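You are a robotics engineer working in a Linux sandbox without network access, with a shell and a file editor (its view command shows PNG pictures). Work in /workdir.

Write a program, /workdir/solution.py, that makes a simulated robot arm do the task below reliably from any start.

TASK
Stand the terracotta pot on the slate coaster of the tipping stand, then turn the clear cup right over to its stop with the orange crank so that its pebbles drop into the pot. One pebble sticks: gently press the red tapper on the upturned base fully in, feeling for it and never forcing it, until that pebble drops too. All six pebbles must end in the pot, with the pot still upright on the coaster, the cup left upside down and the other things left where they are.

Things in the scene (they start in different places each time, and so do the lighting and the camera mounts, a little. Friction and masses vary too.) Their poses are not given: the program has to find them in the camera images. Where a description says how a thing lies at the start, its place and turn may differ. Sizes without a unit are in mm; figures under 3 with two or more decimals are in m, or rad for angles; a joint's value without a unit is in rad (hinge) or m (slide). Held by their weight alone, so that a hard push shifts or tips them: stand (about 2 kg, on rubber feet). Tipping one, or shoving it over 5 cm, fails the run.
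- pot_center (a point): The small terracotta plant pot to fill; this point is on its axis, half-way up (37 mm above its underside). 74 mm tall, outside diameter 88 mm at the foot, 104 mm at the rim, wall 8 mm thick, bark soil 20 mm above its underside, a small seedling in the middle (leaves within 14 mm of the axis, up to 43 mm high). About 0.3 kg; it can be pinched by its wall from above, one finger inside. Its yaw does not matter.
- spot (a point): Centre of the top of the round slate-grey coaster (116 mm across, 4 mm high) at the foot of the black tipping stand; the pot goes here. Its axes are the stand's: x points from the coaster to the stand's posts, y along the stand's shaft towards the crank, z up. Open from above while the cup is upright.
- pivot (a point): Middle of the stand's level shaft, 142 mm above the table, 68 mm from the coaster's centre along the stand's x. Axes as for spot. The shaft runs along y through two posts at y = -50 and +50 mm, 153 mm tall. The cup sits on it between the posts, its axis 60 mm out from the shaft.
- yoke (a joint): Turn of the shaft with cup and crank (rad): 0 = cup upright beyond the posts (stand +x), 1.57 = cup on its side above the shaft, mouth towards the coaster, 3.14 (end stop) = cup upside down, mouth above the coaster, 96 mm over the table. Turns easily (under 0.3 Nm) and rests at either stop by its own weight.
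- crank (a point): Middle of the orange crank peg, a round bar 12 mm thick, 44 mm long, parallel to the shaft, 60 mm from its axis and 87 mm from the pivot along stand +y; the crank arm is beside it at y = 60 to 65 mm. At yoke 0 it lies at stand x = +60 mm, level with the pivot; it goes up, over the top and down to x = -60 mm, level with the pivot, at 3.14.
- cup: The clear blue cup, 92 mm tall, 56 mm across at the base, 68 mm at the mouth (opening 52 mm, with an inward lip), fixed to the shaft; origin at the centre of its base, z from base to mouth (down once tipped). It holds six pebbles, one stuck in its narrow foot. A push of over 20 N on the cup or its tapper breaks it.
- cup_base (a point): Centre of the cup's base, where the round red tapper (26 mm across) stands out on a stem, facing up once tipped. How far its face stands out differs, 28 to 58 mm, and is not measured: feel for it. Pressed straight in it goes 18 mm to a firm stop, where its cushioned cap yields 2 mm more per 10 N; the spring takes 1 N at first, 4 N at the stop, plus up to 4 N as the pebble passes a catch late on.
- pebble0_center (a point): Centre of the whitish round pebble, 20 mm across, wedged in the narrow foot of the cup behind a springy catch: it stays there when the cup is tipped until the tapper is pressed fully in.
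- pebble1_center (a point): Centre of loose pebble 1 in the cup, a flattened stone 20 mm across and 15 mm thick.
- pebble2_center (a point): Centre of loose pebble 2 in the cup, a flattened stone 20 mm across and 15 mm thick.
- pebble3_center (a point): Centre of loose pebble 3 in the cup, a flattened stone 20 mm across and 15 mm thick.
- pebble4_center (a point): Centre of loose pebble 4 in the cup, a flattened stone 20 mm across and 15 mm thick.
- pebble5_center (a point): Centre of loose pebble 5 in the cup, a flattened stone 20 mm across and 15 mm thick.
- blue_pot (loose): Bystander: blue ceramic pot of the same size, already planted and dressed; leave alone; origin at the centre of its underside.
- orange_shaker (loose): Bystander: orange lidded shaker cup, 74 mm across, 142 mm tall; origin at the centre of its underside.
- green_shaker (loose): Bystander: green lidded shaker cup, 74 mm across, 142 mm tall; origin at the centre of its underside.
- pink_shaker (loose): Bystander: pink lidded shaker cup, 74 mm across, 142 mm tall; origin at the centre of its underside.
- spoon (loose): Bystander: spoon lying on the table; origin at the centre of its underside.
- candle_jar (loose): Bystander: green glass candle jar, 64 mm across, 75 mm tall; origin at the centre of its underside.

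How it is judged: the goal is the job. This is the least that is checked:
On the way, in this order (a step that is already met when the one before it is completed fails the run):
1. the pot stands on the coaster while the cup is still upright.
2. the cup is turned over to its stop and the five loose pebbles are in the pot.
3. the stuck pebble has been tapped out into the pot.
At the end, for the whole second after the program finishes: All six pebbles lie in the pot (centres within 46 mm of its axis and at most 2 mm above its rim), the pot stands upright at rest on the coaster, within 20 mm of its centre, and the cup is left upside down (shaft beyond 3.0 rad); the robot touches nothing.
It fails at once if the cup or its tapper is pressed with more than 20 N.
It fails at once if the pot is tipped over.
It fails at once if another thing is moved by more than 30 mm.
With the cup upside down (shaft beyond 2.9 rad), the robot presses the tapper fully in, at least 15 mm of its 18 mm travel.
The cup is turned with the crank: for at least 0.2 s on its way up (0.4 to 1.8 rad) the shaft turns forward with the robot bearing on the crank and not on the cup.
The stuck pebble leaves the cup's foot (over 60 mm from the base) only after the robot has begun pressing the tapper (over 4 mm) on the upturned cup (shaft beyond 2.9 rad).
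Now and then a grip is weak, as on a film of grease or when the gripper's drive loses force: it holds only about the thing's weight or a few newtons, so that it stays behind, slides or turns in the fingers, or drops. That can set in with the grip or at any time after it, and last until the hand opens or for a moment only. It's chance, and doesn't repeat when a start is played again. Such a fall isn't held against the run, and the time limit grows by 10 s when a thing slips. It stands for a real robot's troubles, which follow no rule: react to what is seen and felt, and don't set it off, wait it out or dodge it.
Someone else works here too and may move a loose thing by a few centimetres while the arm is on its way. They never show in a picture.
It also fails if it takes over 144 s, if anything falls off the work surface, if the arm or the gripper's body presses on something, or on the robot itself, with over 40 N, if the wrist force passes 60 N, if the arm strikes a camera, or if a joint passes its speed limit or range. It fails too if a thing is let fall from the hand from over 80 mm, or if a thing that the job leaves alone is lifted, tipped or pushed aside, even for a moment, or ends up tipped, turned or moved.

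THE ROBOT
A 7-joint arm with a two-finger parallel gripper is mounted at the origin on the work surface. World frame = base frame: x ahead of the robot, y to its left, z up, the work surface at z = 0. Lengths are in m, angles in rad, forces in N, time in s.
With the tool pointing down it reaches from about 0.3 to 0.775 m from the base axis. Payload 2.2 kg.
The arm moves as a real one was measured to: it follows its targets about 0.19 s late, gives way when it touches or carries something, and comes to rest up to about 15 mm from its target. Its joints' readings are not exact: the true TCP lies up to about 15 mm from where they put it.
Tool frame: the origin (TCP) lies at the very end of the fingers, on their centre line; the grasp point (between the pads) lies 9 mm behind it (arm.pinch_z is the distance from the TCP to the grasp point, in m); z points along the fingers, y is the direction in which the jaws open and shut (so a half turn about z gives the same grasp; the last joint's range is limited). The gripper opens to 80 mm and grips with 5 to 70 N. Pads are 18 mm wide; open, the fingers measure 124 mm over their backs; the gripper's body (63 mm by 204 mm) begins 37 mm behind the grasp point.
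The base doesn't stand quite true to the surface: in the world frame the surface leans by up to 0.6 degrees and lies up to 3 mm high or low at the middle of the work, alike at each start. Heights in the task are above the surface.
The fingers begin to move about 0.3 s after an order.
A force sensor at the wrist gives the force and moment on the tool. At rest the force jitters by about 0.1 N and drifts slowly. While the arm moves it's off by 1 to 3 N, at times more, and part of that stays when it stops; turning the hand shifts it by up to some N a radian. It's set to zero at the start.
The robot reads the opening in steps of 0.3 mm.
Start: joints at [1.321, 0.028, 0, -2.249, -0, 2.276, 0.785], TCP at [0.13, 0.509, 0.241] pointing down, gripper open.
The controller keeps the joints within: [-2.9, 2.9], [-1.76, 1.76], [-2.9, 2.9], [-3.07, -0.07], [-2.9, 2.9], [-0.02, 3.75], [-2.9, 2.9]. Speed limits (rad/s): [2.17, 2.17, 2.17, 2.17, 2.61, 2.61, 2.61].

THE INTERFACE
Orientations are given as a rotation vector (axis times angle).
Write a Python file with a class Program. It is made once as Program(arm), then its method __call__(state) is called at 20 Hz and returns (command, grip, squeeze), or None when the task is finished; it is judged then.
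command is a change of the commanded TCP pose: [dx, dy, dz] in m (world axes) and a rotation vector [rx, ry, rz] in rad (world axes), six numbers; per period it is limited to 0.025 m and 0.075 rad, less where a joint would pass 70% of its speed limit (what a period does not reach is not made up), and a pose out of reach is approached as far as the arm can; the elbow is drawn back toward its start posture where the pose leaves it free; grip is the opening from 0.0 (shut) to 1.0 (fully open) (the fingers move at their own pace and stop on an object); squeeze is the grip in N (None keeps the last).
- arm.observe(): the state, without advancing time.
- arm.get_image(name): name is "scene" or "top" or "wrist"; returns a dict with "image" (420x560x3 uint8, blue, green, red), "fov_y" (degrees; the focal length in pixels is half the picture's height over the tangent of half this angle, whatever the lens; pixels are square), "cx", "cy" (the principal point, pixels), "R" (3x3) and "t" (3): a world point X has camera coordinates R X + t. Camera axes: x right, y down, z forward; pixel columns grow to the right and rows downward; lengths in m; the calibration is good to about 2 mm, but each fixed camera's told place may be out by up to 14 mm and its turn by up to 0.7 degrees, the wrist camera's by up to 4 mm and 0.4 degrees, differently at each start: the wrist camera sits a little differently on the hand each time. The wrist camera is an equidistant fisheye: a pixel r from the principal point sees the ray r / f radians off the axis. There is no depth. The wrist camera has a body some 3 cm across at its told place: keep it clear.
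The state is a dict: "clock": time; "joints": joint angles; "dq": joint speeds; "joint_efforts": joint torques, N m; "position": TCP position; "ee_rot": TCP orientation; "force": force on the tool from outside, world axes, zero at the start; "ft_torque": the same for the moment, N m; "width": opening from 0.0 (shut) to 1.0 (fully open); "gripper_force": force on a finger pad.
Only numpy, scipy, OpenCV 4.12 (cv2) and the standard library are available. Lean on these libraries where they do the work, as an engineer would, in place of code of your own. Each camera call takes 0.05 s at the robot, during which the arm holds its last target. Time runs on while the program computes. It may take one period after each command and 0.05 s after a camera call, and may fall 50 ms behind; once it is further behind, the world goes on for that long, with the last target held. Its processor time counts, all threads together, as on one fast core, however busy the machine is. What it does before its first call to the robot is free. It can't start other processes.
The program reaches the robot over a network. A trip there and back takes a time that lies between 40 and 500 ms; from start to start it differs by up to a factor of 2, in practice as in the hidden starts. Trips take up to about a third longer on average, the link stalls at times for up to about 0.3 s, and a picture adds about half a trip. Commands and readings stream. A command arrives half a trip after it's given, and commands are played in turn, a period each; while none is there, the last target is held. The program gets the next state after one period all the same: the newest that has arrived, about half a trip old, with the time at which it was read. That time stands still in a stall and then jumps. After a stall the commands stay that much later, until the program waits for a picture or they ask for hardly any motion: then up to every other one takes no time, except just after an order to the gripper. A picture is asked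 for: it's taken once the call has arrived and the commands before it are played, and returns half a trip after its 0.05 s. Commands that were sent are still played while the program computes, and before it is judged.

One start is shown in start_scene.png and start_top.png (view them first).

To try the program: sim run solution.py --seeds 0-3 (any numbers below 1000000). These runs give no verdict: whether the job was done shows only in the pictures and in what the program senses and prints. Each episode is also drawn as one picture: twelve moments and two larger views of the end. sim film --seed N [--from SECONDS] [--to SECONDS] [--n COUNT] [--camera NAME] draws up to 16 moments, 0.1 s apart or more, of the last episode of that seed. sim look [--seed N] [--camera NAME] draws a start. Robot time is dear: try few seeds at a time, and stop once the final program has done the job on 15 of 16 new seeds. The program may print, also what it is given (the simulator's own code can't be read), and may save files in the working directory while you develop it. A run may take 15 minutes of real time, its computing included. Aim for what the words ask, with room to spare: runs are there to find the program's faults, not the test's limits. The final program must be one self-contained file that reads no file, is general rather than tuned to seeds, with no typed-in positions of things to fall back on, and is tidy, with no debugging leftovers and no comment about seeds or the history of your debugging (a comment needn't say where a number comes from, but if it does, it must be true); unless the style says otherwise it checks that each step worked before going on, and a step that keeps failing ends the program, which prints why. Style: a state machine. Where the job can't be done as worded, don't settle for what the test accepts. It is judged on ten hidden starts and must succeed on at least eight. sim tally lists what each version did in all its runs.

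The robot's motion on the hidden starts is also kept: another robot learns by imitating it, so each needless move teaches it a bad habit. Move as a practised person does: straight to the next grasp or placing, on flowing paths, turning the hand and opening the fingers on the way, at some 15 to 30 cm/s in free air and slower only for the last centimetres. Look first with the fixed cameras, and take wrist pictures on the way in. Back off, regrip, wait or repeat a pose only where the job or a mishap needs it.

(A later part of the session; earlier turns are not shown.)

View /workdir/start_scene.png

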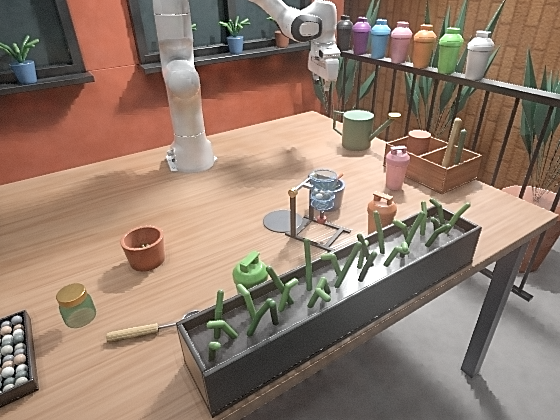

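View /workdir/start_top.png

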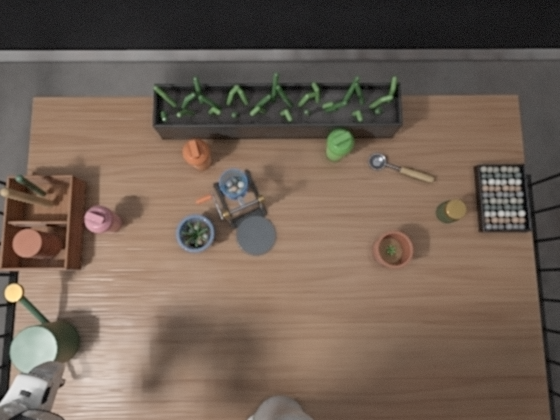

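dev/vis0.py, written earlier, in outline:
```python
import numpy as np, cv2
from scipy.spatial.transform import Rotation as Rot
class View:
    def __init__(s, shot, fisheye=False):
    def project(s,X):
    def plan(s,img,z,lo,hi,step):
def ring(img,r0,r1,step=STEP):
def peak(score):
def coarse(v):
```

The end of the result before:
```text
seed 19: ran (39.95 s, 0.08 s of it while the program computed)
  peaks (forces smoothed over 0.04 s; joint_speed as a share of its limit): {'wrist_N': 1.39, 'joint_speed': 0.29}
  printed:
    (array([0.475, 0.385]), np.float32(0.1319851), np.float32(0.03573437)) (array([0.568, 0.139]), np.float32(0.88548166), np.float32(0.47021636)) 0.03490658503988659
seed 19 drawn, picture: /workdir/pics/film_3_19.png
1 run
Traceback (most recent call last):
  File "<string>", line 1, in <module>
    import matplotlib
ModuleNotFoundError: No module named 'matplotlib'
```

```bash
cd /workdir; cat > dev/a1.py <<'E'
import sys; sys.path.insert(0,'dev')
from vis0 import *
import pickle,glob
np.set_printoptions(precision=1,suppress=True,linewidth=200)
log,shots=pickle.load(open(sorted(glob.glob('data/exp_*'))[-1],'rb'))
ims=[s['image'] for s in shots[1:]]
cv2.imwrite('data/m.png',np.vstack([np.hstack(ims[i:i+3]) for i in range(0,9,3)]))
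for s in shots:
    if s['name']=='wrist':
        st=s['state']; r=Rot.from_rotvec(st['ee_rot']); eye=-s['R'].T@s['t']
        print(s['k'],st['clock'],r.inv().apply(eye-st['position'])*1000,np.degrees((r.inv()*Rot.from_matrix(s['R'].T)).as_rotvec()))
for i,l in enumerate(log):
    if i%3==0: print(i,'%.2f'%l['clock'],l['cmd']*1000,(l['position']-l['cmd'])*1000,np.degrees((Rot.from_rotvec(l['ee_rot'])*Rot.from_rotvec(l['cr']).inv()).as_rotvec()),l['force'],'%.1f'%(l['width']*80))
E
python3 dev/a1.py
```

View /workdir/data/m.png

```text
0 1.075 [ 80.   -5.5 -92.2] [-16.6 -16.7  88.9]
50 4.4833 [ 81.3 -10.9 -93.9] [-16.5 -16.7  89.2]
60 5.6833 [ 80.1  -5.7 -92.2] [-16.8 -16.7  88.9]
92 7.9583 [ 80.   -5.6 -92.2] [-16.7 -16.7  88.9]
154 11.7167 [ 80.5  -5.7 -92.2] [-16.7 -16.7  88.8]
186 14.0917 [ 79.9  -5.6 -92.1] [-16.7 -16.7  88.9]
218 16.4667 [ 79.9  -5.6 -92. ] [-16.7 -16.7  88.9]
260 19.8917 [ 80.   -5.5 -92.2] [-16.6 -16.7  88.9]
0 0.00 [131.  508.7 241.9] [-0.4  0.1  0. ] [ 0. -0. -0.] [0. 0. 0.] 80.0
3 1.32 [136.  506.6 241.2] [-5.4  2.3  0.8] [ 0.  -0.  -0.3] [ 0.1  0.2 -0.1] 80.0
6 1.45 [146.4 502.2 239.8] [-15.8   6.7   2.2] [ 0.  -0.  -0.9] [-0.1 -0.1 -0. ] 80.0
9 1.62 [161.4 495.8 237.6] [-30.8  13.1   4.4] [ 0.  -0.  -1.7] [-0.   0.3 -0.1] 80.0
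12 1.79 [180.3 487.8 235. ] [-49.2  20.9   7. ] [ 0.  -0.  -2.8] [-0.2 -0.4 -0.2] 80.0
15 1.88 [202.3 478.5 231.8] [-69.5  29.8  10.1] [ 0.  -0.  -4.1] [-0.2  0.2 -0.2] 79.2
18 2.04 [226.5 468.3 228.4] [-86.2  38.   13.5] [ 0.  -0.  -5.2] [-0.   0.2 -0.4] 66.1
21 2.24 [252.3 457.3 224.8] [-93.3  41.4  15.2] [-0.2  0.  -5.8] [-0.2  0.5  0.1] 46.3
24 2.38 [278.8 446.1 221. ] [-102.    44.4   16.8] [-0.5  0.1 -6.4] [-0.6  0.5 -0.3] 40.2
27 2.44 [305.4 434.9 217.2] [-120.4   51.7   19.7] [-0.6  0.1 -7.5] [-0.6 -0.1 -0.7] 40.0
30 2.64 [331.2 423.9 213.6] [-115.6   48.4   20.5] [-0.7  0.1 -7.3] [ 0.3 -0.5 -0.1] 40.0
33 2.84 [355.4 413.7 210.1] [-108.    43.8   20. ] [-0.6  0.  -7. ] [ 1.5 -0.7 -0.3] 40.0
36 2.94 [377.3 404.4 207. ] [-121.8   48.9   21.4] [-0.7  0.  -7.9] [ 0.3 -0.1 -0.1] 40.0
39 3.13 [396.2 396.4 204.4] [-122.6   47.9   20.6] [-0.6 -0.1 -7.2] [-0.7  0.9  0.6] 40.0
42 3.25 [411.2 390.  202.2] [-118.2   43.6   19.5] [-0.6 -0.2 -6.9] [-1.1  0.9 -0.2] 40.0
45 3.42 [421.6 385.6 200.8] [-98.2  32.3  17.1] [-0.7 -0.3 -5.9] [ 0.2 -0.4  0.2] 40.0
48 3.59 [426.7 383.5 200. ] [-74.8  21.5  14.2] [-0.9 -0.4 -4.6] [0.6 0.2 0.2] 40.0
51 4.50 [427.  383.3 200. ] [-1.1 -6.8  1.9] [-1.  -0.5 -0.4] [ 0.1  0.5 -0.3] 40.0
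54 4.66 [427.  383.3 200. ] [-1.7 -5.8  2. ] [-0.9 -0.5 -0.3] [-0.2  0.3 -0.3] 40.0
57 4.83 [427.  383.3 200. ] [-1.8 -5.7  2. ] [-0.9 -0.5 -0.3] [ 0.   0.2 -0.3] 40.0
60 4.91 [427.  383.3 199.4] [-1.8 -5.7  2.6] [-0.9 -0.5 -0.3] [-0.1 -0.   0. ] 40.0
63 5.83 [427.  383.3 191.7] [-2.  -5.2 10.1] [-0.7 -0.3 -0.3] [-0.2  0.1 -0. ] 40.0
66 6.00 [427.  383.3 177.5] [-2.1 -5.1 24.3] [-0.7 -0.3 -0.3] [ 0.   0.1 -0.2] 40.0
69 6.15 [427.  383.3 160. ] [-2.1 -5.1 41.8] [-0.7 -0.3 -0.3] [-0.1  0.2 -0.3] 40.0
72 6.30 [427.  383.3 142.5] [-2.2 -5.1 58.9] [-0.7 -0.3 -0.3] [-0.2 -0.   0. ] 40.0
75 6.40 [427.  383.3 128.3] [-2.4 -5.1 71. ] [-0.8 -0.2 -0.3] [ 0.1 -0.3  0.5] 40.0
78 6.58 [427.  383.3 120.6] [-0.8 -3.9 67.7] [-0.8 -0.3 -0.2] [-0.4  0.6  1.3] 40.0
81 6.69 [427.  383.3 120. ] [ 0.3 -3.2 55.5] [-0.9 -0.3 -0.2] [ 0.3  0.4 -0.3] 40.0
84 6.89 [427.  383.3 120. ] [ 0.8 -3.2 32.1] [-1.1 -0.3 -0.2] [-0.1  0.4 -0.8] 40.0
87 7.05 [427.  383.3 120. ] [ 1.1 -3.1 17.5] [-1.2 -0.3 -0.1] [ 0.4  0.4 -0.6] 40.0
90 7.17 [427.  383.3 120. ] [ 1.1 -3.1  8.3] [-1.3 -0.3 -0.1] [-0.2  0.3 -0.3] 40.0
93 8.01 [427.  383.3 123.4] [ 0.7 -2.9 -1.9] [-1.1  0.  -0.2] [-0.3 -0.1 -0.2] 40.0
96 8.18 [427.  383.3 138.7] [  0.7  -2.9 -17.3] [-1.1  0.  -0.2] [-0.  -0.2  0.1] 40.0
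99 8.32 [427.  383.3 162.2] [  0.7  -2.9 -40.8] [-1.1  0.  -0.2] [-0.3 -0.2 -0.1] 40.0
102 8.46 [427.  383.3 189. ] [  0.7  -2.9 -67.5] [-1.1  0.  -0.2] [-0.1 -0.1 -0.3] 40.0
105 8.60 [427.  383.3 214.1] [  0.7  -2.8 -92.5] [-1.   0.  -0.2] [-0.4 -0.1 -0.7] 40.0
108 8.77 [427.  383.3 232.7] [   2.6   -0.8 -104.5] [-0.5 -0.4 -0.2] [ 0.2 -0.1 -0.8] 40.0
111 8.91 [427.  383.3 240. ] [  4.2   1.3 -95.6] [-0.1 -0.7 -0.2] [ 0.2  0.5 -1.2] 40.0
114 9.07 [429.6 376.4 240. ] [  2.2   9.6 -67.9] [ 0.2 -0.6 -0.3] [-0.3  0.  -0.8] 40.0
117 9.22 [436.7 357.7 240. ] [ -5.2  28.8 -38.1] [ 0.5 -0.5 -0.3] [-0.3  0.3  0.6] 40.0
120 9.37 [447.1 330.2 240. ] [-16.4  56.1 -17.2] [ 0.8 -0.5 -0.3] [0.4 0.4 0.1] 40.0
123 9.49 [459.8 296.7 240. ] [-29.7  89.3  -5.7] [ 0.9 -0.5 -0.3] [0.2 0.7 0.3] 40.0
126 9.68 [473.5 260.3 240. ] [-41.9 122.8  -1.7] [ 1.  -0.5 -0.5] [-0.4  1.3 -0. ] 40.0
129 9.79 [487.3 223.9 240. ] [-50.9 152.5  -2.5] [ 0.9 -0.5 -0.7] [-0.5  0.8  0.6] 40.0
132 9.97 [499.9 190.5 240. ] [-50.7 160.7  -4.5] [ 0.6 -0.2 -0.8] [-0.1  1.5 -0.7] 40.0
135 10.12 [510.4 162.9 240. ] [-46.3 153.1  -4.7] [ 0.3  0.  -0.9] [-1.1 -0.2  0.5] 40.0
138 10.26 [517.4 144.2 240. ] [-40.8 138.1  -3.9] [ 0.1  0.2 -1. ] [-1.3 -0.2 -0.5] 40.0
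141 10.42 [520.  137.3 240. ] [-29.5 104.2  -2.8] [ 0.   0.3 -1. ] [ 0.8 -0.4 -0.6] 40.0
144 10.50 [520.  137.3 240. ] [-22.6  83.6  -2.4] [ 0.   0.3 -1.1] [-0.1 -0.5 -0.1] 40.0
147 10.72 [520.  137.3 240. ] [-6.6 35.3 -1.9] [-0.   0.3 -1. ] [-0.1 -0.3 -0.6] 40.0
150 10.88 [520.  137.3 240. ] [ 0.5 12.7 -1.8] [-0.   0.3 -1. ] [ 0.4 -0.6 -0.5] 40.0
153 11.02 [520.  137.3 240. ] [ 3.6  1.4 -1.8] [-0.   0.3 -0.9] [ 0.1 -0.7 -0.2] 40.0
156 11.85 [525.3 140.5 240.6] [-1.6 -1.9 -2.7] [ 0.1  0.4 -0.7] [ 0.3  0.2 -0.2] 40.0
159 11.92 [538.6 148.8 242.2] [-15.  -10.1  -4.2] [ 0.1  0.4 -0.7] [0.2 0.1 0. ] 40.0
162 12.14 [556.7 159.9 244.3] [-33.1 -21.   -6.3] [ 0.1  0.4 -0.6] [0.2 0.4 0.1] 40.0
165 12.28 [575.9 171.7 246.5] [-52.3 -32.9  -8.6] [ 0.1  0.4 -0.6] [ 0.2  0.3 -0.1] 40.0
168 12.43 [592.8 182.1 248.4] [-69.2 -43.1 -10.5] [ 0.1  0.4 -0.6] [ 0.2  0.1 -0.3] 40.0
171 12.59 [603.8 188.9 249.7] [-79.3 -47.9 -10.5] [ 0.2  0.2 -0.4] [-0.4 -0.2 -1. ] 40.0
174 12.75 [606.2 190.4 250. ] [-71.8 -42.5  -5.1] [ 0.4 -0.7 -0. ] [-1.2 -0.5 -0.1] 40.0
177 12.88 [606.2 190.4 250. ] [-58.4 -34.4  -1.4] [ 0.3 -1.4  0.5] [-0.2 -0.7 -0.2] 40.0
180 13.00 [606.2 190.4 250. ] [-43.2 -25.5   0.8] [ 0.2 -1.5  0.8] [-0.2 -0.3 -0. ] 40.0
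183 13.16 [606.2 190.4 250. ] [-24.3 -14.5   1.9] [-0.1 -1.5  1. ] [ 1.   1.1 -0.3] 40.0
186 13.35 [606.9 190.7 249.7] [-8.  -5.3  1.4] [-0.3 -1.5  1.1] [ 0.1  0.8 -0.2] 40.0
189 14.23 [615.2 194.8 245.8] [-9.2 -6.8  3.7] [-0.1 -1.2  1. ] [-0.1  0.4 -0.2] 40.0
192 14.47 [630.6 202.5 238.7] [-24.6 -14.4  10.8] [-0.1 -1.2  1. ] [-0.2  0.5 -0.2] 40.0
195 14.59 [649.5 211.9 230. ] [-43.5 -23.8  19.5] [-0.1 -1.2  1. ] [-0.2  0.1 -0.4] 40.0
198 14.73 [668.4 221.3 221.3] [-62.  -32.8  28.3] [-0.1 -1.3  1. ] [-0.7  0.3 -0.4] 40.0
201 14.79 [683.8 228.9 214.2] [-76.6 -39.9  35.4] [-0.  -1.3  1. ] [-0.7 -0.1  0.2] 40.0
204 15.04 [692.2 233.1 210.3] [-74.  -37.9  35.4] [-0.  -1.4  1. ] [-0.1 -0.2  0.3] 40.0
207 15.20 [692.8 233.4 210. ] [-59.5 -30.2  29.2] [-0.1 -1.4  1. ] [-0.7  0.8  0.3] 40.0
210 15.36 [692.8 233.4 210. ] [-41.9 -21.1  20.1] [-0.2 -1.3  1. ] [-0.  -0.1 -0.3] 40.0
213 15.50 [692.8 233.4 210. ] [-25.9 -13.1  11.8] [-0.3 -1.2  1. ] [ 0.6  0.8 -0. ] 40.0
216 15.64 [692.8 233.4 210. ] [-12.6  -6.7   4.5] [-0.3 -1.1  1. ] [ 0.6  0.7 -0.3] 40.0
219 17.17 [691.3 232.2 211.5] [ 0.8 -0.7 -1. ] [-0.  -1.1  0.9] [-0.   0.3 -0.1] 40.0
222 17.37 [684.1 226.4 218.9] [ 7.9  5.1 -8.3] [-0.  -1.1  0.9] [-0.3  0.5 -0.2] 40.0
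225 17.46 [672.3 216.9 231. ] [ 19.8  14.6 -20.5] [-0.  -1.1  0.9] [-0.2  0.3 -0.1] 40.0
228 17.62 [657.2 204.7 246.6] [ 34.9  26.8 -36. ] [-0.  -1.1  0.9] [-0.3  0.4 -0.2] 40.0
231 17.81 [640.2 191.  264. ] [ 52.   40.1 -53.5] [-0.  -1.1  0.9] [-0.2  0.5 -0.2] 40.0
234 17.94 [622.8 177.  281.9] [ 69.9  52.1 -69.6] [-0.  -1.2  0.7] [ 0.2  0.3 -0.7] 34.7
237 18.11 [606.3 163.7 298.9] [ 81.9  58.1 -77.1] [ 0.1 -1.2  0.2] [ 0.5  0.3 -1.2] 18.6
240 18.24 [592.1 152.3 313.4] [ 86.9  60.3 -77.9] [ 0.2 -1.2 -0.3] [-0.1  0.1 -0.7] 5.3
243 18.41 [581.7 143.9 324.2] [ 80.8  54.8 -67.3] [ 0.4 -1.1 -0.7] [ 0.6  0.4 -0.5] 0.5
246 18.54 [576.4 139.6 329.6] [ 70.6  47.1 -55.4] [ 0.5 -1.  -0.8] [-0.3 -0.2 -0.2] 0.5
249 18.66 [576.  139.3 330. ] [ 57.8  37.7 -42.2] [ 0.6 -0.9 -0.8] [ 0.2 -0.1 -0.1] 0.5
252 18.83 [576.  139.3 330. ] [ 40.3  25.9 -26.8] [ 0.7 -0.8 -0.8] [ 0.1  0.2 -0.3] 0.5
255 18.98 [576.  139.3 330. ] [ 27.5  16.6 -15.2] [ 0.7 -0.7 -0.8] [0.1 0.5 0.1] 0.5
258 19.15 [576.  139.3 330. ] [15.3  8.  -3.7] [ 0.8 -0.8 -0.8] [ 0.  -0.6 -0.1] 0.5
261 19.94 [576.  139.3 328.4] [ 7.2  4.2 -0.1] [ 0.7 -0.5 -0.8] [-0.   0.3 -0. ] 0.5
264 20.12 [576.  139.3 326. ] [7.2 4.2 2.3] [ 0.7 -0.5 -0.8] [ 0.1  0.4 -0.2] 0.5
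267 20.23 [576.  139.3 323.6] [7.2 4.2 4.7] [ 0.7 -0.5 -0.8] [0.  0.2 0.2] 0.5
270 20.43 [576.  139.3 321.2] [7.2 4.2 7. ] [ 0.7 -0.5 -0.8] [-0.   0.4  0. ] 0.5
273 20.55 [576.  139.3 318.8] [6.8 4.  8.7] [ 0.7 -0.5 -0.8] [ 0.1  0.5 -0.4] 0.5
276 20.71 [576.  139.3 316.4] [5.7 3.5 9.4] [ 0.7 -0.2 -0.8] [-0.2  0.3 -0.2] 0.5
279 20.87 [576.  139.3 314. ] [ 4.7  3.  10.1] [ 0.6 -0.  -0.8] [0.  0.3 0.2] 0.5
282 21.01 [576.  139.3 311.6] [ 3.8  2.6 10.9] [ 0.6  0.1 -0.8] [-0.   0.  -0.1] 0.5
285 21.18 [576.  139.3 309.2] [ 2.5  2.2 11.4] [ 0.5  0.4 -0.8] [ 0.6  0.  -0.2] 0.5
288 21.30 [576.  139.3 306.8] [ 1.5  1.9 12.3] [ 0.5  0.5 -0.8] [ 0.2  0.1 -0.3] 0.5
291 21.41 [576.  139.3 304.4] [ 0.7  1.7 13.4] [ 0.4  0.7 -0.8] [ 0.   0.1 -0.3] 0.5
294 21.62 [576.  139.3 302. ] [-0.1  1.5 13.2] [ 0.4  0.8 -0.8] [ 0.   0.1 -0.4] 0.5
297 21.77 [576.  139.3 299.6] [-0.6  1.3 13.6] [ 0.4  0.7 -0.8] [ 0.1 -0.1 -0.4] 0.5
300 21.91 [576.  139.3 297.2] [-0.9  1.2 14. ] [ 0.4  0.7 -0.8] [ 0.3 -0.1 -0.1] 0.5
303 22.07 [576.  139.3 294.8] [-1.1  1.2 13.9] [ 0.4  0.7 -0.8] [ 0.1 -0.1 -0.2] 0.5
306 22.21 [576.  139.3 292.4] [-1.1  1.2 14.1] [ 0.4  0.7 -0.8] [ 0.5 -0.1 -0.6] 0.5
309 22.35 [576.  139.3 290. ] [-1.1  1.2 14.2] [ 0.4  0.7 -0.8] [ 0.   0.  -0.3] 0.5
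312 22.52 [576.  139.3 290. ] [-1.1  1.2 11.5] [ 0.4  0.7 -0.8] [ 0.1  0.2 -0.4] 0.5
315 22.65 [576.  139.3 290. ] [-1.1  1.2  9.5] [ 0.4  0.7 -0.8] [-0.1  0.1 -0.1] 0.5
318 22.82 [576.  139.3 290. ] [-1.1  1.2  7. ] [ 0.4  0.7 -0.8] [ 0.3  0.6 -0.2] 0.5
321 22.92 [576.  139.3 290. ] [-1.1  1.2  5.5] [ 0.4  0.7 -0.8] [-0.1  0.3 -0. ] 0.5
324 23.12 [576.  139.3 290. ] [-1.1  1.1  3.2] [ 0.4  0.8 -0.8] [ 0.2  0.1 -0.1] 0.5
327 23.26 [576.  139.3 289.3] [-1.1  1.1  3.7] [ 0.4  0.8 -0.8] [-0.1  0.2 -0.2] 0.5
330 23.43 [576.  139.3 288.3] [-1.1  1.1  4.8] [ 0.4  0.7 -0.8] [-0.1  0.2  0.1] 0.5
333 23.58 [576.  139.3 287.3] [-1.1  1.1  5.7] [ 0.4  0.7 -0.8] [ 0.   0.2 -0.3] 0.5
336 23.65 [576.  139.3 286.3] [-1.1  1.1  6.8] [ 0.4  0.7 -0.8] [ 0.   0.2 -0.3] 0.5
339 23.88 [576.  139.3 285.3] [-1.   1.1  7.7] [ 0.4  0.7 -0.8] [ 0.   0.  -0.2] 0.5
342 23.98 [576.  139.3 284.3] [-1.1  1.1  8.4] [ 0.4  0.7 -0.8] [ 0.3  0.4 -0. ] 0.5
345 24.17 [576.  139.3 283.3] [-1.1  1.1  8.1] [ 0.4  0.7 -0.8] [ 0.3  0.3 -0.1] 0.5
348 24.32 [576.  139.3 282.3] [-1.1  1.1  8. ] [ 0.4  0.7 -0.8] [ 0.3  0.1 -0.5] 0.5
351 24.43 [576.  139.3 281.3] [-1.1  1.1  8.3] [ 0.4  0.7 -0.8] [-0.   0.1 -0.4] 0.5
354 24.62 [576.  139.3 280.3] [-1.1  1.1  8. ] [ 0.4  0.7 -0.8] [ 0.1  0.2 -0.2] 0.5
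357 24.77 [576.  139.3 279.3] [-1.1  1.1  8. ] [ 0.4  0.7 -0.8] [ 0.1  0.1 -0.2] 0.5
360 24.88 [576.  139.3 278.3] [-1.1  1.1  8.3] [ 0.4  0.7 -0.8] [ 0.3  0.1 -0. ] 0.5
363 25.03 [576.  139.3 277.3] [-1.1  1.1  8.3] [ 0.4  0.7 -0.8] [-0.   0.3  0.3] 0.5
366 25.22 [576.  139.3 276.3] [-1.   1.1  8.1] [ 0.4  0.7 -0.8] [ 0.2  0.3 -0.2] 0.5
369 25.38 [576.  139.3 275.3] [-1.   1.1  8. ] [ 0.4  0.7 -0.8] [ 0.1  0.5 -0.4] 0.5
372 25.52 [576.  139.3 274.3] [-1.   1.1  8.1] [ 0.4  0.7 -0.8] [-0.1  0.3 -0. ] 0.5
375 25.68 [576.  139.3 273.3] [-1.   1.1  8.2] [ 0.4  0.7 -0.8] [-0.1  0.3 -0.1] 0.5
378 25.83 [576.  139.3 272.3] [-1.   1.1  8.1] [ 0.4  0.7 -0.8] [ 0.  -0.1 -0.1] 0.5
381 25.96 [576.  139.3 271.3] [-1.   1.1  8.3] [ 0.4  0.7 -0.8] [-0.2  0.2  0. ] 0.5
384 26.11 [576.  139.3 270.3] [-1.   1.1  8.3] [ 0.4  0.7 -0.8] [ 0.1  0.2 -0. ] 0.5
387 26.27 [576.  139.3 270. ] [-1.   1.   7.5] [ 0.4  0.7 -0.8] [ 0.1  0.  -0.2] 0.5
390 26.42 [576.  139.3 270. ] [-1.   1.   6.6] [ 0.4  0.7 -0.8] [-0.   0.1 -0.3] 0.5
393 26.57 [576.  139.3 270. ] [-1.   1.   5.5] [ 0.4  0.7 -0.8] [-0.3  0.1  0. ] 0.5
396 26.66 [576.  139.3 270. ] [-1.  1.  5.] [ 0.4  0.7 -0.8] [0.  0.2 0.1] 0.5
399 26.86 [576.  139.3 270. ] [-1.   1.   3.7] [ 0.4  0.7 -0.8] [0.3 0.2 0.1] 0.5
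402 27.00 [576.  139.3 270.7] [-1.   1.   2.7] [ 0.4  0.7 -0.8] [-0.   0.1 -0.1] 0.5
405 27.16 [576.  139.3 273. ] [-1.   1.   0.4] [ 0.4  0.7 -0.8] [0.  0.1 0.1] 0.5
408 27.27 [576.  139.3 275.2] [-1.   1.  -1.8] [ 0.4  0.7 -0.8] [ 0.1  0.3 -0. ] 0.5
411 27.48 [576.  139.3 277.5] [-1.   1.  -4.1] [ 0.4  0.7 -0.8] [ 0.3  0.2 -0.1] 0.5
414 27.55 [576.  139.3 279.7] [-1.   1.  -6.3] [ 0.4  0.7 -0.8] [-0.1  0.3 -0.3] 0.5
417 27.77 [576.  139.3 282. ] [-1.   1.1 -8.6] [ 0.4  0.7 -0.8] [-0.1  0.3 -0.1] 0.5
420 27.89 [576.  139.3 284.2] [ -1.    1.1 -10.8] [ 0.4  0.7 -0.8] [-0.1  0.  -0.2] 0.5
423 28.07 [576.  139.3 286.5] [ -0.9   1.2 -13. ] [ 0.4  0.7 -0.8] [ 0.   0.1 -0. ] 0.5
426 28.23 [576.  139.3 288.7] [ -0.3   1.4 -14.1] [ 0.4  0.6 -0.8] [-0.3 -0.  -0.2] 0.5
429 28.37 [576.  139.3 291. ] [  0.4   1.6 -14.4] [ 0.5  0.4 -0.7] [-0.1 -0.3 -0.2] 0.5
432 28.52 [576.  139.3 293.2] [  1.1   1.8 -14.3] [ 0.5  0.2 -0.7] [ 0.3  0.1 -0.1] 0.5
435 28.67 [576.  139.3 295.5] [  1.6   2.  -14.6] [ 0.6 -0.  -0.7] [ 0.1  0.  -0.2] 0.5
438 28.77 [576.  139.3 297.7] [  2.    2.1 -15.6] [ 0.6 -0.2 -0.7] [ 0.1 -0.1 -0.4] 0.5
441 28.96 [576.  139.3 300. ] [  2.7   2.3 -15.4] [ 0.7 -0.4 -0.7] [ 0.2  0.  -0.3] 0.5
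444 29.11 [576.  139.3 300. ] [  3.4   2.5 -13.3] [ 0.7 -0.6 -0.7] [ 0.4 -0.  -0.5] 0.5
447 29.25 [576.  139.3 300. ] [  3.7   2.6 -11.4] [ 0.8 -0.8 -0.7] [ 0.1  0.1 -0.1] 0.5
450 29.43 [576.  139.3 300. ] [ 3.8  2.7 -8.8] [ 0.8 -0.8 -0.7] [ 0.2  0.1 -0.3] 0.5
453 29.56 [576.  139.3 300. ] [ 3.8  2.7 -6.7] [ 0.8 -0.8 -0.7] [ 0.1  0.3 -0. ] 0.5
456 29.73 [576.  139.3 300. ] [ 3.8  2.7 -5.2] [ 0.8 -0.8 -0.7] [-0.1  0.2 -0. ] 0.5
459 29.88 [577.5 139.3 300. ] [ 2.3  2.7 -5.2] [ 0.8 -0.8 -0.7] [ 0.1  0.3 -0.3] 0.5
462 30.01 [579.7 139.3 300. ] [ 0.   2.7 -5.2] [ 0.8 -0.8 -0.7] [-0.   0.1 -0.1] 0.5
465 30.17 [582.  139.3 300. ] [-2.2  2.7 -5.2] [ 0.8 -0.8 -0.7] [ 0.4  0.3 -0.3] 0.5
468 30.32 [584.2 139.3 300. ] [-4.5  2.7 -5.2] [ 0.8 -0.8 -0.7] [-0.1  0.1 -0.2] 0.5
471 30.48 [586.5 139.3 300. ] [-6.5  2.5 -4.8] [ 0.8 -0.8 -0.7] [ 0.1  0.1 -0.1] 0.5
474 30.62 [588.7 139.3 300. ] [-8.2  2.3 -3.8] [ 0.8 -0.9 -0.8] [-0.   0.4 -0.2] 0.5
477 30.74 [591.  139.3 300. ] [-9.8  2.  -2.8] [ 0.8 -0.9 -0.8] [-0.1  0.  -0.2] 0.5
480 30.90 [593.2 139.3 300. ] [-11.2   1.7  -1.3] [ 0.8 -1.  -0.8] [-0.1 -0.3 -0.2] 0.5
483 31.07 [595.5 139.3 300. ] [-12.1   1.5  -0.2] [ 0.8 -1.1 -0.8] [ 0.  -0.  -0.5] 0.5
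486 31.21 [597.7 139.3 300. ] [-12.5   1.4  -0.1] [ 0.8 -1.1 -0.8] [-0.1  0.3  0.1] 0.5
489 31.37 [600.  139.3 300. ] [-12.4   1.4  -0.3] [ 0.8 -1.1 -0.8] [-0.1  0.1 -0.3] 0.5
492 31.52 [602.2 139.3 300. ] [-12.4   1.5  -0.5] [ 0.8 -1.1 -0.8] [ 0.2  0.5 -0.5] 0.5
495 31.67 [604.5 139.3 300. ] [-12.4   1.5  -0.4] [ 0.8 -1.1 -0.8] [ 0.1  0.3 -0.2] 0.5
498 31.82 [606.  139.3 300. ] [-11.7   1.5  -0.4] [ 0.8 -1.1 -0.8] [-0.2  0.1 -0.3] 0.5
501 31.98 [606.  139.3 300. ] [-9.3  1.5 -0.4] [ 0.8 -1.1 -0.8] [ 0.3  0.3 -0.2] 0.5
504 32.12 [606.  139.3 300. ] [-7.1  1.5 -0.4] [ 0.8 -1.1 -0.8] [ 0.2  0.1 -0.3] 0.5
507 32.24 [606.  139.3 300. ] [-5.3  1.5 -0.4] [ 0.8 -1.1 -0.8] [ 0.1  0.1 -0. ] 0.5
510 32.40 [606.  139.3 300. ] [-3.   1.5 -0.4] [ 0.8 -1.1 -0.8] [-0.1 -0.2 -0.2] 0.5
513 32.58 [606.  139.3 300. ] [-1.7  1.5 -0.7] [ 0.8 -1.1 -0.8] [-0.3  0.1 -0.4] 0.5
516 32.70 [606.  141.5 300. ] [-1.4 -0.7 -0.7] [ 0.8 -1.1 -0.8] [-0.5  0.1 -0.3] 0.5
519 32.87 [606.  143.8 300. ] [-1.4 -2.9 -0.7] [ 0.8 -1.1 -0.8] [-0.5 -0.1 -0.2] 0.5
522 33.01 [606. 146. 300.] [-1.3 -5.2 -0.6] [ 0.8 -1.1 -0.8] [-0.3 -0.2 -0.2] 0.5
525 33.17 [606.  148.3 300. ] [-1.3 -7.4 -0.6] [ 0.8 -1.1 -0.8] [-0.4 -0.1 -0.3] 0.5
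528 33.30 [606.  150.5 300. ] [-1.4 -8.9 -0.5] [ 0.8 -1.  -0.7] [-0.5 -0.  -0.4] 0.5
531 33.45 [606.  152.8 300. ] [-1.4 -9.3 -0.5] [ 0.8 -1.  -0.5] [-0.   0.3 -0.3] 0.5
534 33.63 [606. 155. 300.] [-1.3 -9.2 -0.5] [ 0.9 -1.  -0.3] [ 0.2 -0.  -0.1] 0.5
537 33.77 [606.  157.3 300. ] [-1.2 -9.8 -0.5] [ 0.9 -1.  -0.2] [-0.2  0.3 -0.3] 0.5
540 33.88 [606.  159.5 300. ] [ -1.2 -10.7  -0.5] [ 0.9 -1.  -0.1] [ 0.1  0.2 -0.2] 0.5
543 34.02 [606.  161.8 300. ] [ -1.1 -11.3  -0.5] [ 1.  -1.   0.1] [ 0.1 -0.1 -0.2] 0.5
546 34.22 [606. 164. 300.] [ -0.9 -11.3  -0.5] [ 1.  -1.   0.3] [ 0.2  0.2 -0.1] 0.5
549 34.38 [606.  166.3 300. ] [ -0.9 -11.5  -0.5] [ 1.  -1.   0.4] [ 0.  -0.1 -0.3] 0.5
552 34.49 [606.  168.5 300. ] [ -0.8 -12.1  -0.5] [ 1.  -1.   0.6] [0.1 0.1 0.1] 0.5
555 34.66 [606.  169.3 300. ] [ -0.8 -10.3  -0.5] [ 1.1 -1.   0.6] [0.2 0.2 0. ] 0.5
558 34.83 [606.  169.3 300. ] [-0.9 -7.7 -0.5] [ 1.1 -0.9  0.6] [-0.3 -0.1 -0.1] 0.5
561 34.97 [606.  169.3 300. ] [-0.9 -5.6 -0.5] [ 1.1 -0.9  0.6] [-0.1 -0.3 -0.3] 0.5
564 35.05 [606.  169.3 300. ] [-0.9 -4.4 -0.5] [ 1.1 -0.9  0.6] [-0.1 -0.2  0. ] 0.5
567 35.26 [606.  169.3 300. ] [-0.8 -2.1 -0.6] [ 1.1 -0.9  0.6] [-0.2  0.2 -0.1] 0.5
570 35.42 [605.2 168.5 300. ] [ 0.  -1.1 -0.6] [ 1.1 -0.9  0.6] [ 0.   0.1 -0.1] 0.5
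573 35.56 [603.  166.3 300. ] [ 2.3  1.2 -0.6] [ 1.1 -0.9  0.6] [-0.   0.  -0.1] 0.5
576 35.67 [600.7 164.  300. ] [ 4.6  3.4 -0.6] [ 1.1 -0.9  0.6] [ 0.1 -0.2 -0.2] 0.5
579 35.86 [598.5 161.8 300. ] [ 6.8  5.7 -0.6] [ 1.1 -0.9  0.6] [-0.1 -0.1 -0.1] 0.5
582 36.00 [596.2 159.5 300. ] [ 9.   7.9 -0.6] [ 1.1 -0.9  0.6] [0.  0.1 0.1] 0.5
585 36.17 [594.  157.3 300. ] [11.2 10.1 -0.7] [ 1.1 -0.9  0.6] [-0. -0.  0.] 0.5
588 36.25 [591.7 155.  300. ] [13.4 12.4 -0.7] [ 1.1 -0.9  0.6] [-0.1  0.2  0. ] 0.5
591 36.46 [589.5 152.8 300. ] [15.7 13.8 -0.8] [ 1.1 -0.8  0.6] [-0.   0.4 -0. ] 0.5
594 36.61 [587.2 150.5 300. ] [17.7 14.5 -1.7] [ 1.  -0.7  0.4] [ 0.2  0.1 -0.1] 0.5
597 36.70 [585.  148.3 300. ] [19.4 15.7 -2.6] [ 0.9 -0.6  0.4] [ 0.   0.4 -0.3] 0.5
600 36.92 [582.7 146.  300. ] [19.1 15.2 -3.5] [ 0.8 -0.4  0.2] [-0.1 -0.1  0.2] 0.5
603 37.08 [580.5 143.8 300. ] [18.7 15.2 -3.1] [ 0.8 -0.3  0. ] [-0.3  0.   0. ] 0.5
606 37.18 [578.2 141.5 300. ] [19.  15.7 -2.8] [ 0.8 -0.2 -0.1] [ 0.2  0.2 -0.6] 0.5
609 37.37 [576.  139.3 300. ] [18.  15.2 -2.5] [ 0.7 -0.1 -0.2] [ 0.2  0.5 -0.3] 0.5
612 37.52 [576.  139.3 300. ] [15.3 12.9 -2.4] [ 0.7  0.  -0.4] [ 0.2  0.2 -0.1] 0.5
615 37.67 [576.  139.3 300. ] [12.6 10.5 -2.3] [ 0.6  0.2 -0.5] [-0.1  0.1 -0.4] 0.5
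618 37.81 [576.  139.3 300. ] [10.2  8.5 -2.2] [ 0.6  0.3 -0.7] [-0.3 -0.  -0.2] 0.5
621 37.98 [576.  139.3 300. ] [ 7.4  6.  -2.1] [ 0.5  0.4 -0.7] [0.1 0.2 0. ] 0.5
624 38.12 [576.  139.3 300. ] [ 5.8  4.7 -1.8] [ 0.5  0.4 -0.7] [ 0.1 -0.1 -0.2] 0.5
```

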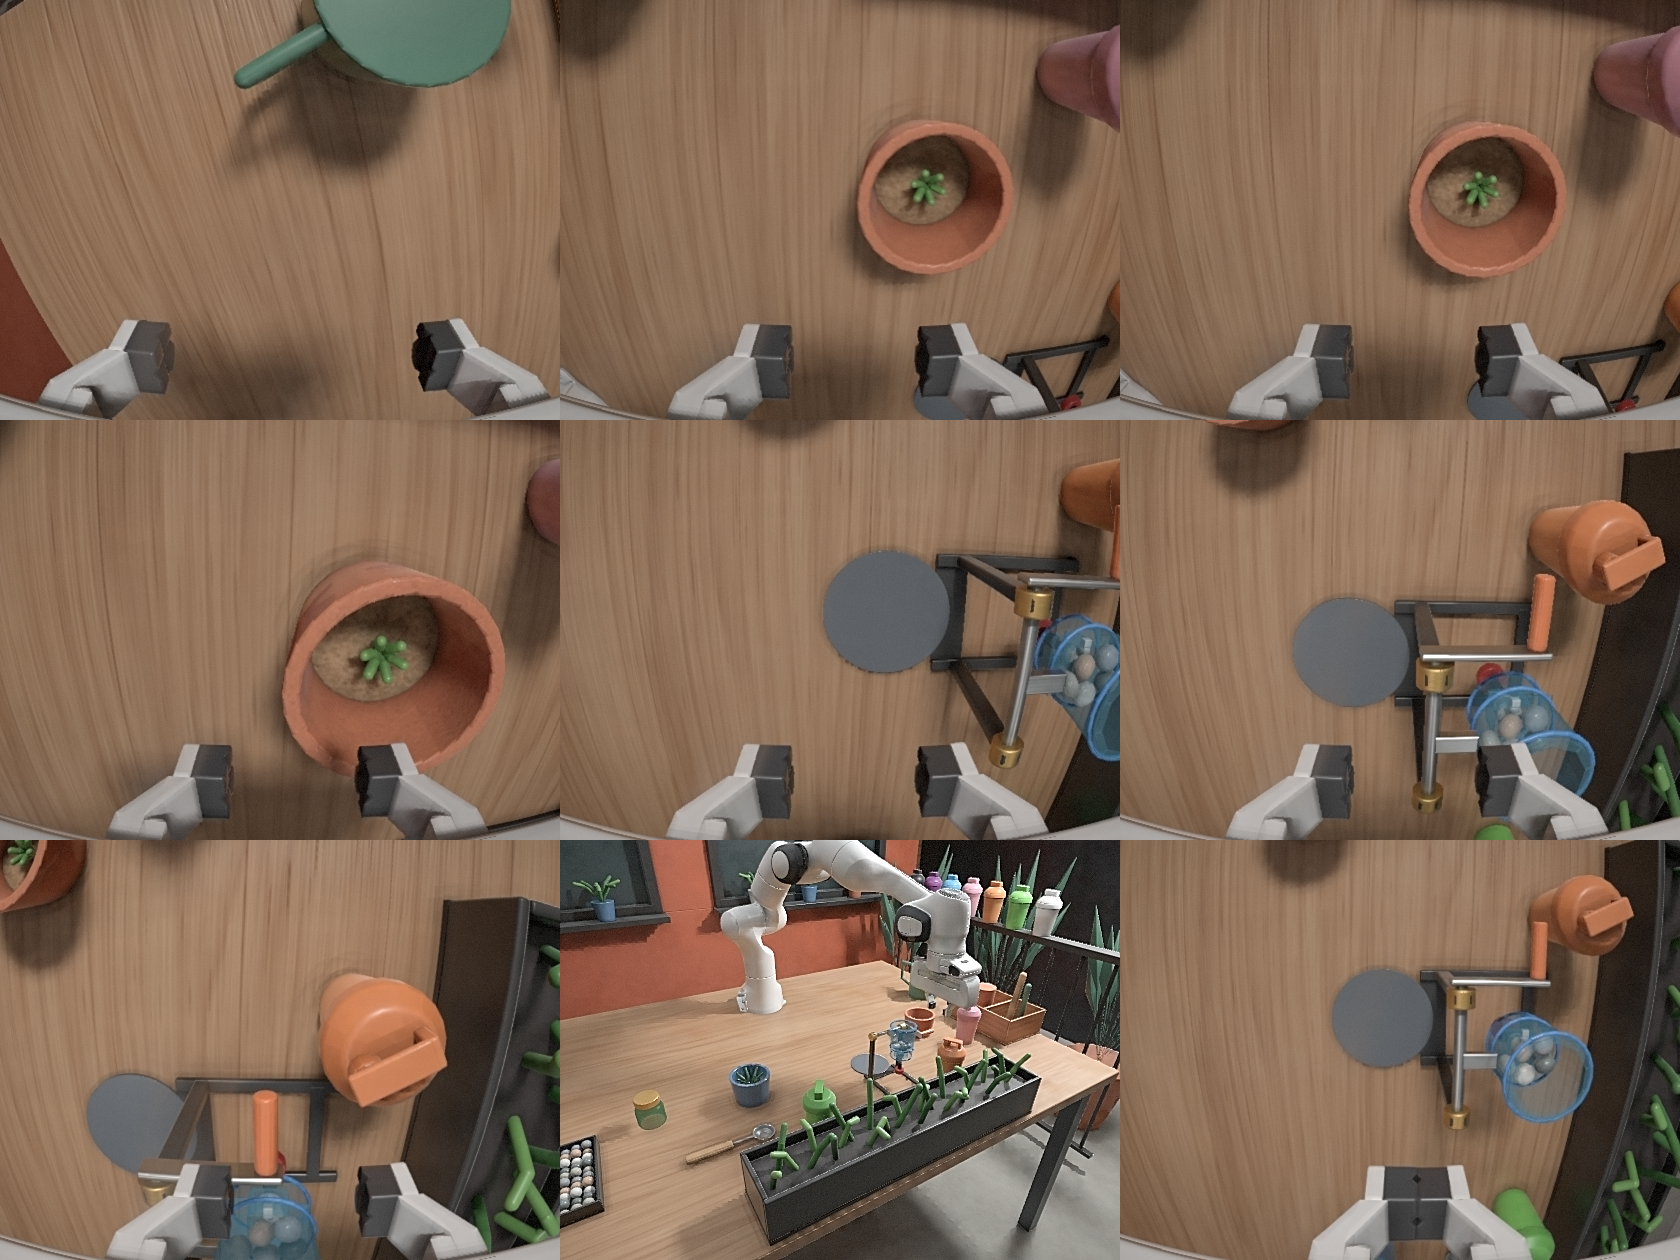

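```bash
cd /workdir; cat > dev/kin.py <<'E'
import numpy as np
from scipy.spatial.transform import Rotation as Rot
DH=[(0,.333,0),(0,0,-1),(0,.316,1),(.0825,0,1),(-.0825,.384,-1),(0,0,1),(.088,0,1)]
def fk(q,tool=0.107+0.1122):
    T=np.eye(4); ax=[];o=[]
    for (a,d,al),t in zip(DH,q):
        ca,sa=(1,0) if al==0 else (0,al); c,s=np.cos(t),np.sin(t)
        T=T@np.array([[c,-s,0,a],[s*ca,c*ca,-sa,-sa*d],[s*sa,c*sa,ca,ca*d],[0,0,0,1]])
        ax.append(T[:3,2]);o.append(T[:3,3])
    p=T[:3,3]+tool*T[:3,2]; ax=np.array(ax)
    return p,T[:3,:3]@Rot.from_euler('z',-np.pi/4).as_matrix(),np.vstack([np.cross(ax,p-np.array(o)).T,ax.T])
E
cat > dev/a2.py <<'E'
import sys; sys.path.insert(0,'dev')
from kin import *
import pickle,glob
np.set_printoptions(precision=2,suppress=True,linewidth=220)
log,shots=pickle.load(open(sorted(glob.glob('data/exp_*'))[-1],'rb'))
for i in (0,100,300):
    p,R,J=fk(log[i]['joints']); print((p-log[i]['position'])*1000,(Rot.from_matrix(R)*Rot.from_rotvec(log[i]['ee_rot']).inv()).as_rotvec())
Kq=np.diag([40,30,50,25,35,25,10.]);Kx=np.diag([750,750,750,15,15,15.])
for i in range(275,len(log),6):
    l=log[i]; c=log[i-15]
    e=np.r_[c['cmd']-l['position'],(Rot.from_rotvec(c['cr'])*Rot.from_rotvec(l['ee_rot']).inv()).as_rotvec()]
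    J=fk(l['joints'])[2]; Jf=fk(l['joints'],.107)[2]; dq=np.linalg.pinv(J)@e
    v=(log[min(i+3,len(log)-1)]['joints']-log[i-3]['joints'])/.3
    print(i,e[:3]*1000,dq*1000,(Kq+Jf.T@Kx@Jf)@dq,np.round(v*1000).astype(int))
E
python3 dev/a2.py
```

```text
[0. 0. 0.] [-0. -0.  0.]
[ 0. -0.  0.] [0. 0. 0.]
[ 0. -0.  0.] [ 0. -0.  0.]
275 [-6.12 -3.62  2.82] [  0.43 -17.56  -0.68 -14.02 -12.18 -11.84  -8.69] [-0.19 -2.13 -0.26 -0.33 -0.7  -0.7  -0.29] [ -2   0   0 -22   0   0   0]
281 [-4.12 -2.68  1.31] [  0.78 -14.13  -0.31 -15.03 -11.9   -0.4   -8.67] [ 0.02 -1.33 -0.05 -0.6  -0.67 -0.3  -0.3 ] [ -4   0   3 -25  -1   0   0]
287 [-1.93 -2.01 -0.05] [  0.89 -10.59  -0.17 -15.56 -11.72  10.99  -8.63] [ 0.09 -0.61  0.03 -0.77 -0.66  0.12 -0.3 ] [ -7   0   7 -23  -1   0   0]
293 [ 0.02 -1.48 -0.83] [  0.93  -6.9   -0.12 -13.83 -11.63  18.03  -8.5 ] [ 0.13 -0.12  0.06 -0.7  -0.65  0.44 -0.3 ] [ -8   0   9 -35  -1  31   0]
299 [ 0.87 -1.26 -1.7 ] [  0.88  -3.15  -0.13 -11.01 -11.48  18.4   -8.4 ] [ 0.13  0.45  0.07 -0.8  -0.65  0.46 -0.3 ] [ -7   4   8 -35  -1  40   0]
305 [ 1.13 -1.19 -1.88] [  0.86  -1.94  -0.17  -9.86 -11.38  18.22  -8.31] [ 0.12  0.6   0.06 -0.79 -0.64  0.46 -0.29] [ -5  12   6 -22  -1  34   0]
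311 [ 1.09 -1.17 -1.93] [  0.86  -1.96  -0.19 -10.06 -11.29  18.49  -8.24] [ 0.13  0.61  0.07 -0.82 -0.64  0.46 -0.29] [ -6  15   6 -24  -1  39   0]
317 [ 1.06 -1.16 -2.59] [  0.86  -1.36  -0.2  -11.04 -11.18  20.1   -8.22] [ 0.13  0.92  0.07 -1.07 -0.63  0.46 -0.29] [ -4  11   4 -18   0  30   0]
323 [ 1.1  -1.12 -2.71] [  0.85  -1.26  -0.23 -11.39 -11.03  21.01  -8.16] [ 0.13  0.98  0.07 -1.12 -0.63  0.48 -0.29] [ -6  11   6 -13  -1  21   0]
329 [ 1.08 -1.14 -3.08] [  0.87  -1.08  -0.24 -12.19 -11.07  22.19  -8.01] [ 0.13  1.14  0.07 -1.27 -0.63  0.49 -0.29] [-4  0  4  0 -1  0  0]
335 [ 1.07 -1.13 -3.08] [  0.89  -1.09  -0.24 -12.2  -11.1   22.16  -7.9 ] [ 0.14  1.14  0.07 -1.27 -0.63  0.48 -0.29] [-3  0  3  0  0  1  0]
341 [ 1.04 -1.13 -3.22] [  0.9   -0.8   -0.25 -12.08 -11.12  21.93  -7.8 ] [ 0.14  1.22  0.07 -1.32 -0.63  0.46 -0.28] [-3  2  3 -8  0 12  0]
347 [ 1.11 -1.1  -3.01] [  0.9   -0.68  -0.26 -11.36 -11.07  21.27  -7.7 ] [ 0.14  1.13  0.07 -1.22 -0.63  0.47 -0.28] [-2  6  2 -8  0 14  0]
353 [ 1.07 -1.09 -2.96] [  0.91  -0.79  -0.27 -11.41 -11.04  21.25  -7.64] [ 0.14  1.11  0.08 -1.21 -0.62  0.47 -0.28] [ -3   8   3 -10   0  18   0]
359 [ 1.07 -1.09 -3.15] [  0.91  -0.57  -0.28 -11.64 -10.99  21.7   -7.61] [ 0.14  1.2   0.07 -1.28 -0.62  0.47 -0.28] [-2  7  2 -9  0 15  0]
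365 [ 1.05 -1.08 -3.1 ] [  0.92  -0.59  -0.3  -11.55 -10.95  21.59  -7.56] [ 0.15  1.18  0.07 -1.26 -0.62  0.47 -0.28] [-2  6  2 -8  0 14  0]
371 [ 1.04 -1.07 -3.07] [  0.92  -0.61  -0.3  -11.51 -10.9   21.58  -7.53] [ 0.15  1.16  0.08 -1.25 -0.62  0.47 -0.28] [-2  7  2 -9  0 16  0]
377 [ 1.02 -1.07 -3.12] [  0.92  -0.52  -0.32 -11.54 -10.86  21.65  -7.51] [ 0.15  1.18  0.08 -1.27 -0.61  0.46 -0.28] [-2  6  2 -8  0 15  0]
383 [ 1.01 -1.05 -3.11] [  0.92  -0.51  -0.32 -11.51 -10.81  21.66  -7.49] [ 0.15  1.18  0.08 -1.26 -0.61  0.46 -0.28] [-1  7  2 -9  0 16  0]
389 [ 1.   -1.05 -3.39] [  0.92  -0.2   -0.33 -11.87 -10.76  22.32  -7.49] [ 0.16  1.31  0.08 -1.37 -0.61  0.46 -0.28] [-1  7  1 -8  0 15  0]
395 [ 0.99 -1.04 -3.62] [  0.92   0.07  -0.34 -12.13 -10.7   22.86  -7.49] [ 0.15  1.42  0.08 -1.46 -0.61  0.46 -0.28] [-1  7  1 -8  0 15  0]
401 [ 1.   -1.03 -3.45] [  0.92  -0.19  -0.35 -12.12 -10.65  22.91  -7.46] [ 0.15  1.33  0.08 -1.4  -0.6   0.47 -0.28] [-1  2  1 -1  0  3  0]
407 [ 0.98 -1.04 -3.42] [  0.92  -0.25  -0.36 -12.12 -10.68  22.8   -7.43] [ 0.15  1.32  0.08 -1.39 -0.61  0.47 -0.28] [-1  0  1  0  0  0  0]
413 [ 0.98 -1.04 -3.41] [  0.93  -0.26  -0.36 -12.11 -10.69  22.79  -7.39] [ 0.15  1.32  0.08 -1.39 -0.61  0.47 -0.28] [-1  0  1  0  0  0  0]
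419 [ 0.99 -1.1  -1.16] [  0.9   -2.65  -0.43  -9.29 -10.83  17.58  -7.26] [ 0.13  0.24  0.05 -0.55 -0.61  0.49 -0.27] [0 0 1 0 0 0 0]
425 [ 0.65 -1.27  2.76] [  0.85  -7.21  -0.54  -4.64 -11.06   7.16  -7.04] [ 0.08 -1.63 -0.    0.85 -0.62  0.45 -0.27] [ 0 -6  1 10  0  0  0]
431 [-0.87 -1.72  3.03] [  0.77  -7.65  -0.62  -2.65 -11.24  -3.29  -6.9 ] [ 0.05 -1.67 -0.04  0.75 -0.63  0.03 -0.26] [  0 -17   1  10   0   0   0]
437 [-1.97 -2.08  3.57] [  0.69  -7.56  -0.7    0.7  -11.41 -13.79  -6.75] [ 0.   -1.82 -0.08  0.86 -0.64 -0.33 -0.26] [  0 -11   1   7   0   0   0]
443 [-3.17 -2.44  4.25] [  0.62  -7.97  -0.76   3.74 -11.56 -24.34  -6.61] [-0.03 -2.07 -0.12  1.   -0.65 -0.69 -0.26] [  0 -18   1  14   0  -4   0]
449 [-3.77 -2.66  4.28] [  0.56  -7.63  -0.8    5.23 -11.67 -29.29  -6.49] [-0.06 -2.04 -0.14  0.97 -0.65 -0.88 -0.25] [  0 -14   0  18   0 -30   0]
455 [-3.82 -2.68  4.72] [  0.58  -7.7   -0.77   6.46 -11.81 -31.28  -6.38] [-0.06 -2.23 -0.14  1.15 -0.66 -0.91 -0.25] [ -1  -9   0   9   0 -15   0]
461 [-3.79 -2.66  5.19] [  0.59  -7.99  -0.76   7.35 -11.82 -32.52  -6.34] [-0.05 -2.45 -0.13  1.35 -0.66 -0.91 -0.25] [0 0 0 0 0 0 0]
467 [-3.79 -2.65  5.19] [  0.59  -7.99  -0.76   7.34 -11.82 -32.5   -6.33] [-0.05 -2.45 -0.13  1.35 -0.66 -0.9  -0.25] [-1  0  0  1  0  0  0]
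473 [-3.62 -2.35  4.23] [  0.76  -5.82  -0.53   7.94 -11.63 -31.93  -6.65] [ 0.07 -1.92 -0.01  1.08 -0.65 -0.94 -0.26] [-4  0  0 15 -1 -9  0]
479 [-0.62 -1.74  1.49] [  0.47   7.13  -0.53  18.72 -11.26 -32.18  -7.91] [ 0.01 -0.09 -0.05  0.92 -0.64 -0.9  -0.29] [ -6   4   0  28   0 -16  -5]
485 [ 1.23 -1.45  0.06] [  0.27  14.79  -0.62  25.62 -10.96 -32.82  -8.36] [-0.06  0.92 -0.12  0.9  -0.63 -0.88 -0.29] [ -5  34   0  47   0 -12  -5]
491 [ 1.18 -1.46  0.43] [  0.25  14.22  -0.65  25.92 -10.69 -33.41  -8.46] [-0.07  0.72 -0.13  1.03 -0.62 -0.87 -0.29] [ -6  49   0  64   0 -17  -6]
497 [ 1.16 -1.48  0.42] [  0.2   14.22  -0.68  25.99 -10.42 -33.38  -8.64] [-0.1   0.72 -0.16  1.02 -0.61 -0.87 -0.29] [ -5  36   0  50   0 -14  -5]
503 [ 1.08 -1.5   0.37] [  0.17  14.09  -0.69  25.79 -10.14 -33.25  -8.78] [-0.11  0.73 -0.17  0.98 -0.6  -0.88 -0.29] [ -6  48   0  67   0 -19  -6]
509 [ 1.24 -1.5   0.36] [  0.08  14.62  -0.73  26.61  -9.88 -33.44  -9.  ] [-0.15  0.76 -0.2   1.01 -0.59 -0.87 -0.29] [ -5  37   0  51   0 -14  -4]
515 [ 1.46 -1.55  0.74] [ -0.06  14.75  -0.78  27.73  -9.72 -34.03  -9.36] [-0.2   0.59 -0.25  1.2  -0.59 -0.84 -0.3 ] [ 0  9  0 11  0 -3  0]
521 [ 1.35 -1.59  0.64] [ -0.06  14.44  -0.79  27.05  -9.73 -33.63  -9.36] [-0.21  0.62 -0.26  1.13 -0.59 -0.85 -0.3 ] [0 0 0 1 0 0 0]
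527 [ 1.35 -2.06  0.56] [ -0.41  14.21  -1.16  26.51  -9.83 -33.3   -9.29] [-0.44  0.64 -0.48  1.08 -0.6  -0.85 -0.28] [ 0  4 11  7  0 -3  0]
533 [ 1.39 -1.1   0.48] [  1.29  15.03  -1.05  27.46 -11.09 -33.42  -2.57] [ 0.05  0.72 -0.09  1.11 -0.59 -0.84 -0.15] [ 0 10 20 14  0 -4  0]
539 [ 1.2  -0.67  0.53] [  2.87  14.63  -1.48  27.06 -12.79 -33.21   5.6 ] [ 0.3   0.67  0.07  1.1  -0.6  -0.84  0.02] [ 0 11 19 16  0 -5  0]
545 [ 0.96 -0.11  0.54] [  4.59  14.26  -1.82  26.55 -14.47 -32.89  13.72] [ 0.64  0.65  0.29  1.07 -0.61 -0.84  0.19] [ 3 11 16 15  0 -5  0]
551 [0.84 0.82 0.54] [  6.32  14.54  -1.86  26.96 -15.35 -32.87  21.22] [ 1.1   0.66  0.65  1.1  -0.57 -0.83  0.35] [16 12  7 16  0 -5  8]
557 [0.86 0.39 0.54] [  6.26  14.29  -2.4   26.62 -15.72 -32.73  22.7 ] [ 0.89  0.64  0.43  1.07 -0.59 -0.83  0.39] [19 12  5 17  0 -5 23]
563 [0.87 1.4  0.53] [  7.44  15.13  -1.9   27.8  -16.23 -33.04  24.65] [ 1.41  0.69  0.9   1.14 -0.57 -0.82  0.41] [17 11  3 15  0 -4 20]
569 [0.77 1.84 0.6 ] [  8.02  15.13  -1.71  28.01 -16.48 -33.17  25.61] [ 1.65  0.65  1.11  1.18 -0.56 -0.82  0.42] [ 3  3  0  4  0 -1  3]
575 [0.69 1.82 0.6 ] [  8.02  14.89  -1.71  27.67 -16.48 -33.04  25.6 ] [ 1.65  0.64  1.11  1.15 -0.56 -0.82  0.42] [0 0 0 0 0 0 0]
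581 [0.7  1.82 0.6 ] [  8.02  14.89  -1.71  27.65 -16.48 -32.98  25.6 ] [ 1.65  0.64  1.11  1.15 -0.56 -0.82  0.42] [ 0  0  0  0  0 -1  0]
587 [-1.4  -0.39  0.67] [  6.33   6.5   -2.65  15.8  -16.06 -28.83  22.78] [ 0.84  0.19  0.36  0.47 -0.61 -0.91  0.4 ] [ 0  0 -3  0  0 -3  0]
593 [-5.83 -2.89  1.39] [  4.43 -10.26  -3.02  -6.49 -14.88 -21.26  16.87] [ 0.18 -0.98 -0.2  -0.61 -0.63 -1.05  0.29] [  0   0 -11 -10   0   0   0]
599 [-7.68 -3.78  3.47] [  3.2  -21.63  -2.68 -18.52 -13.71 -14.5   10.93] [-0.05 -2.51 -0.35 -0.54 -0.63 -0.86  0.17] [ -4 -43 -15 -65   0   0   0]
605 [-7.31 -4.    2.81] [  2.15 -22.22  -2.26 -21.75 -13.27  -8.14   5.36] [-0.21 -2.28 -0.44 -0.82 -0.66 -0.7   0.04] [ -8 -45  -5 -55   0   0   0]
611 [-6.45 -3.91  2.45] [  1.39 -21.85  -1.77 -22.98 -13.06  -2.05  -0.14] [-0.26 -2.13 -0.42 -0.87 -0.69 -0.48 -0.09] [-14 -68  -7 -87  -1   0   0]
617 [-5.87 -4.    2.26] [  0.53 -22.46  -1.44 -25.08 -12.57   3.81  -5.68] [-0.36 -2.12 -0.47 -0.92 -0.71 -0.28 -0.22] [-11 -52  -5 -66  -1   0  -4]
623 [-5.48 -4.23  1.89] [ -0.11 -23.24  -1.43 -27.73 -12.29   9.43  -8.7 ] [-0.52 -2.03 -0.59 -1.09 -0.73 -0.12 -0.28] [ -7 -30  -1 -36   0   0  -6]
```

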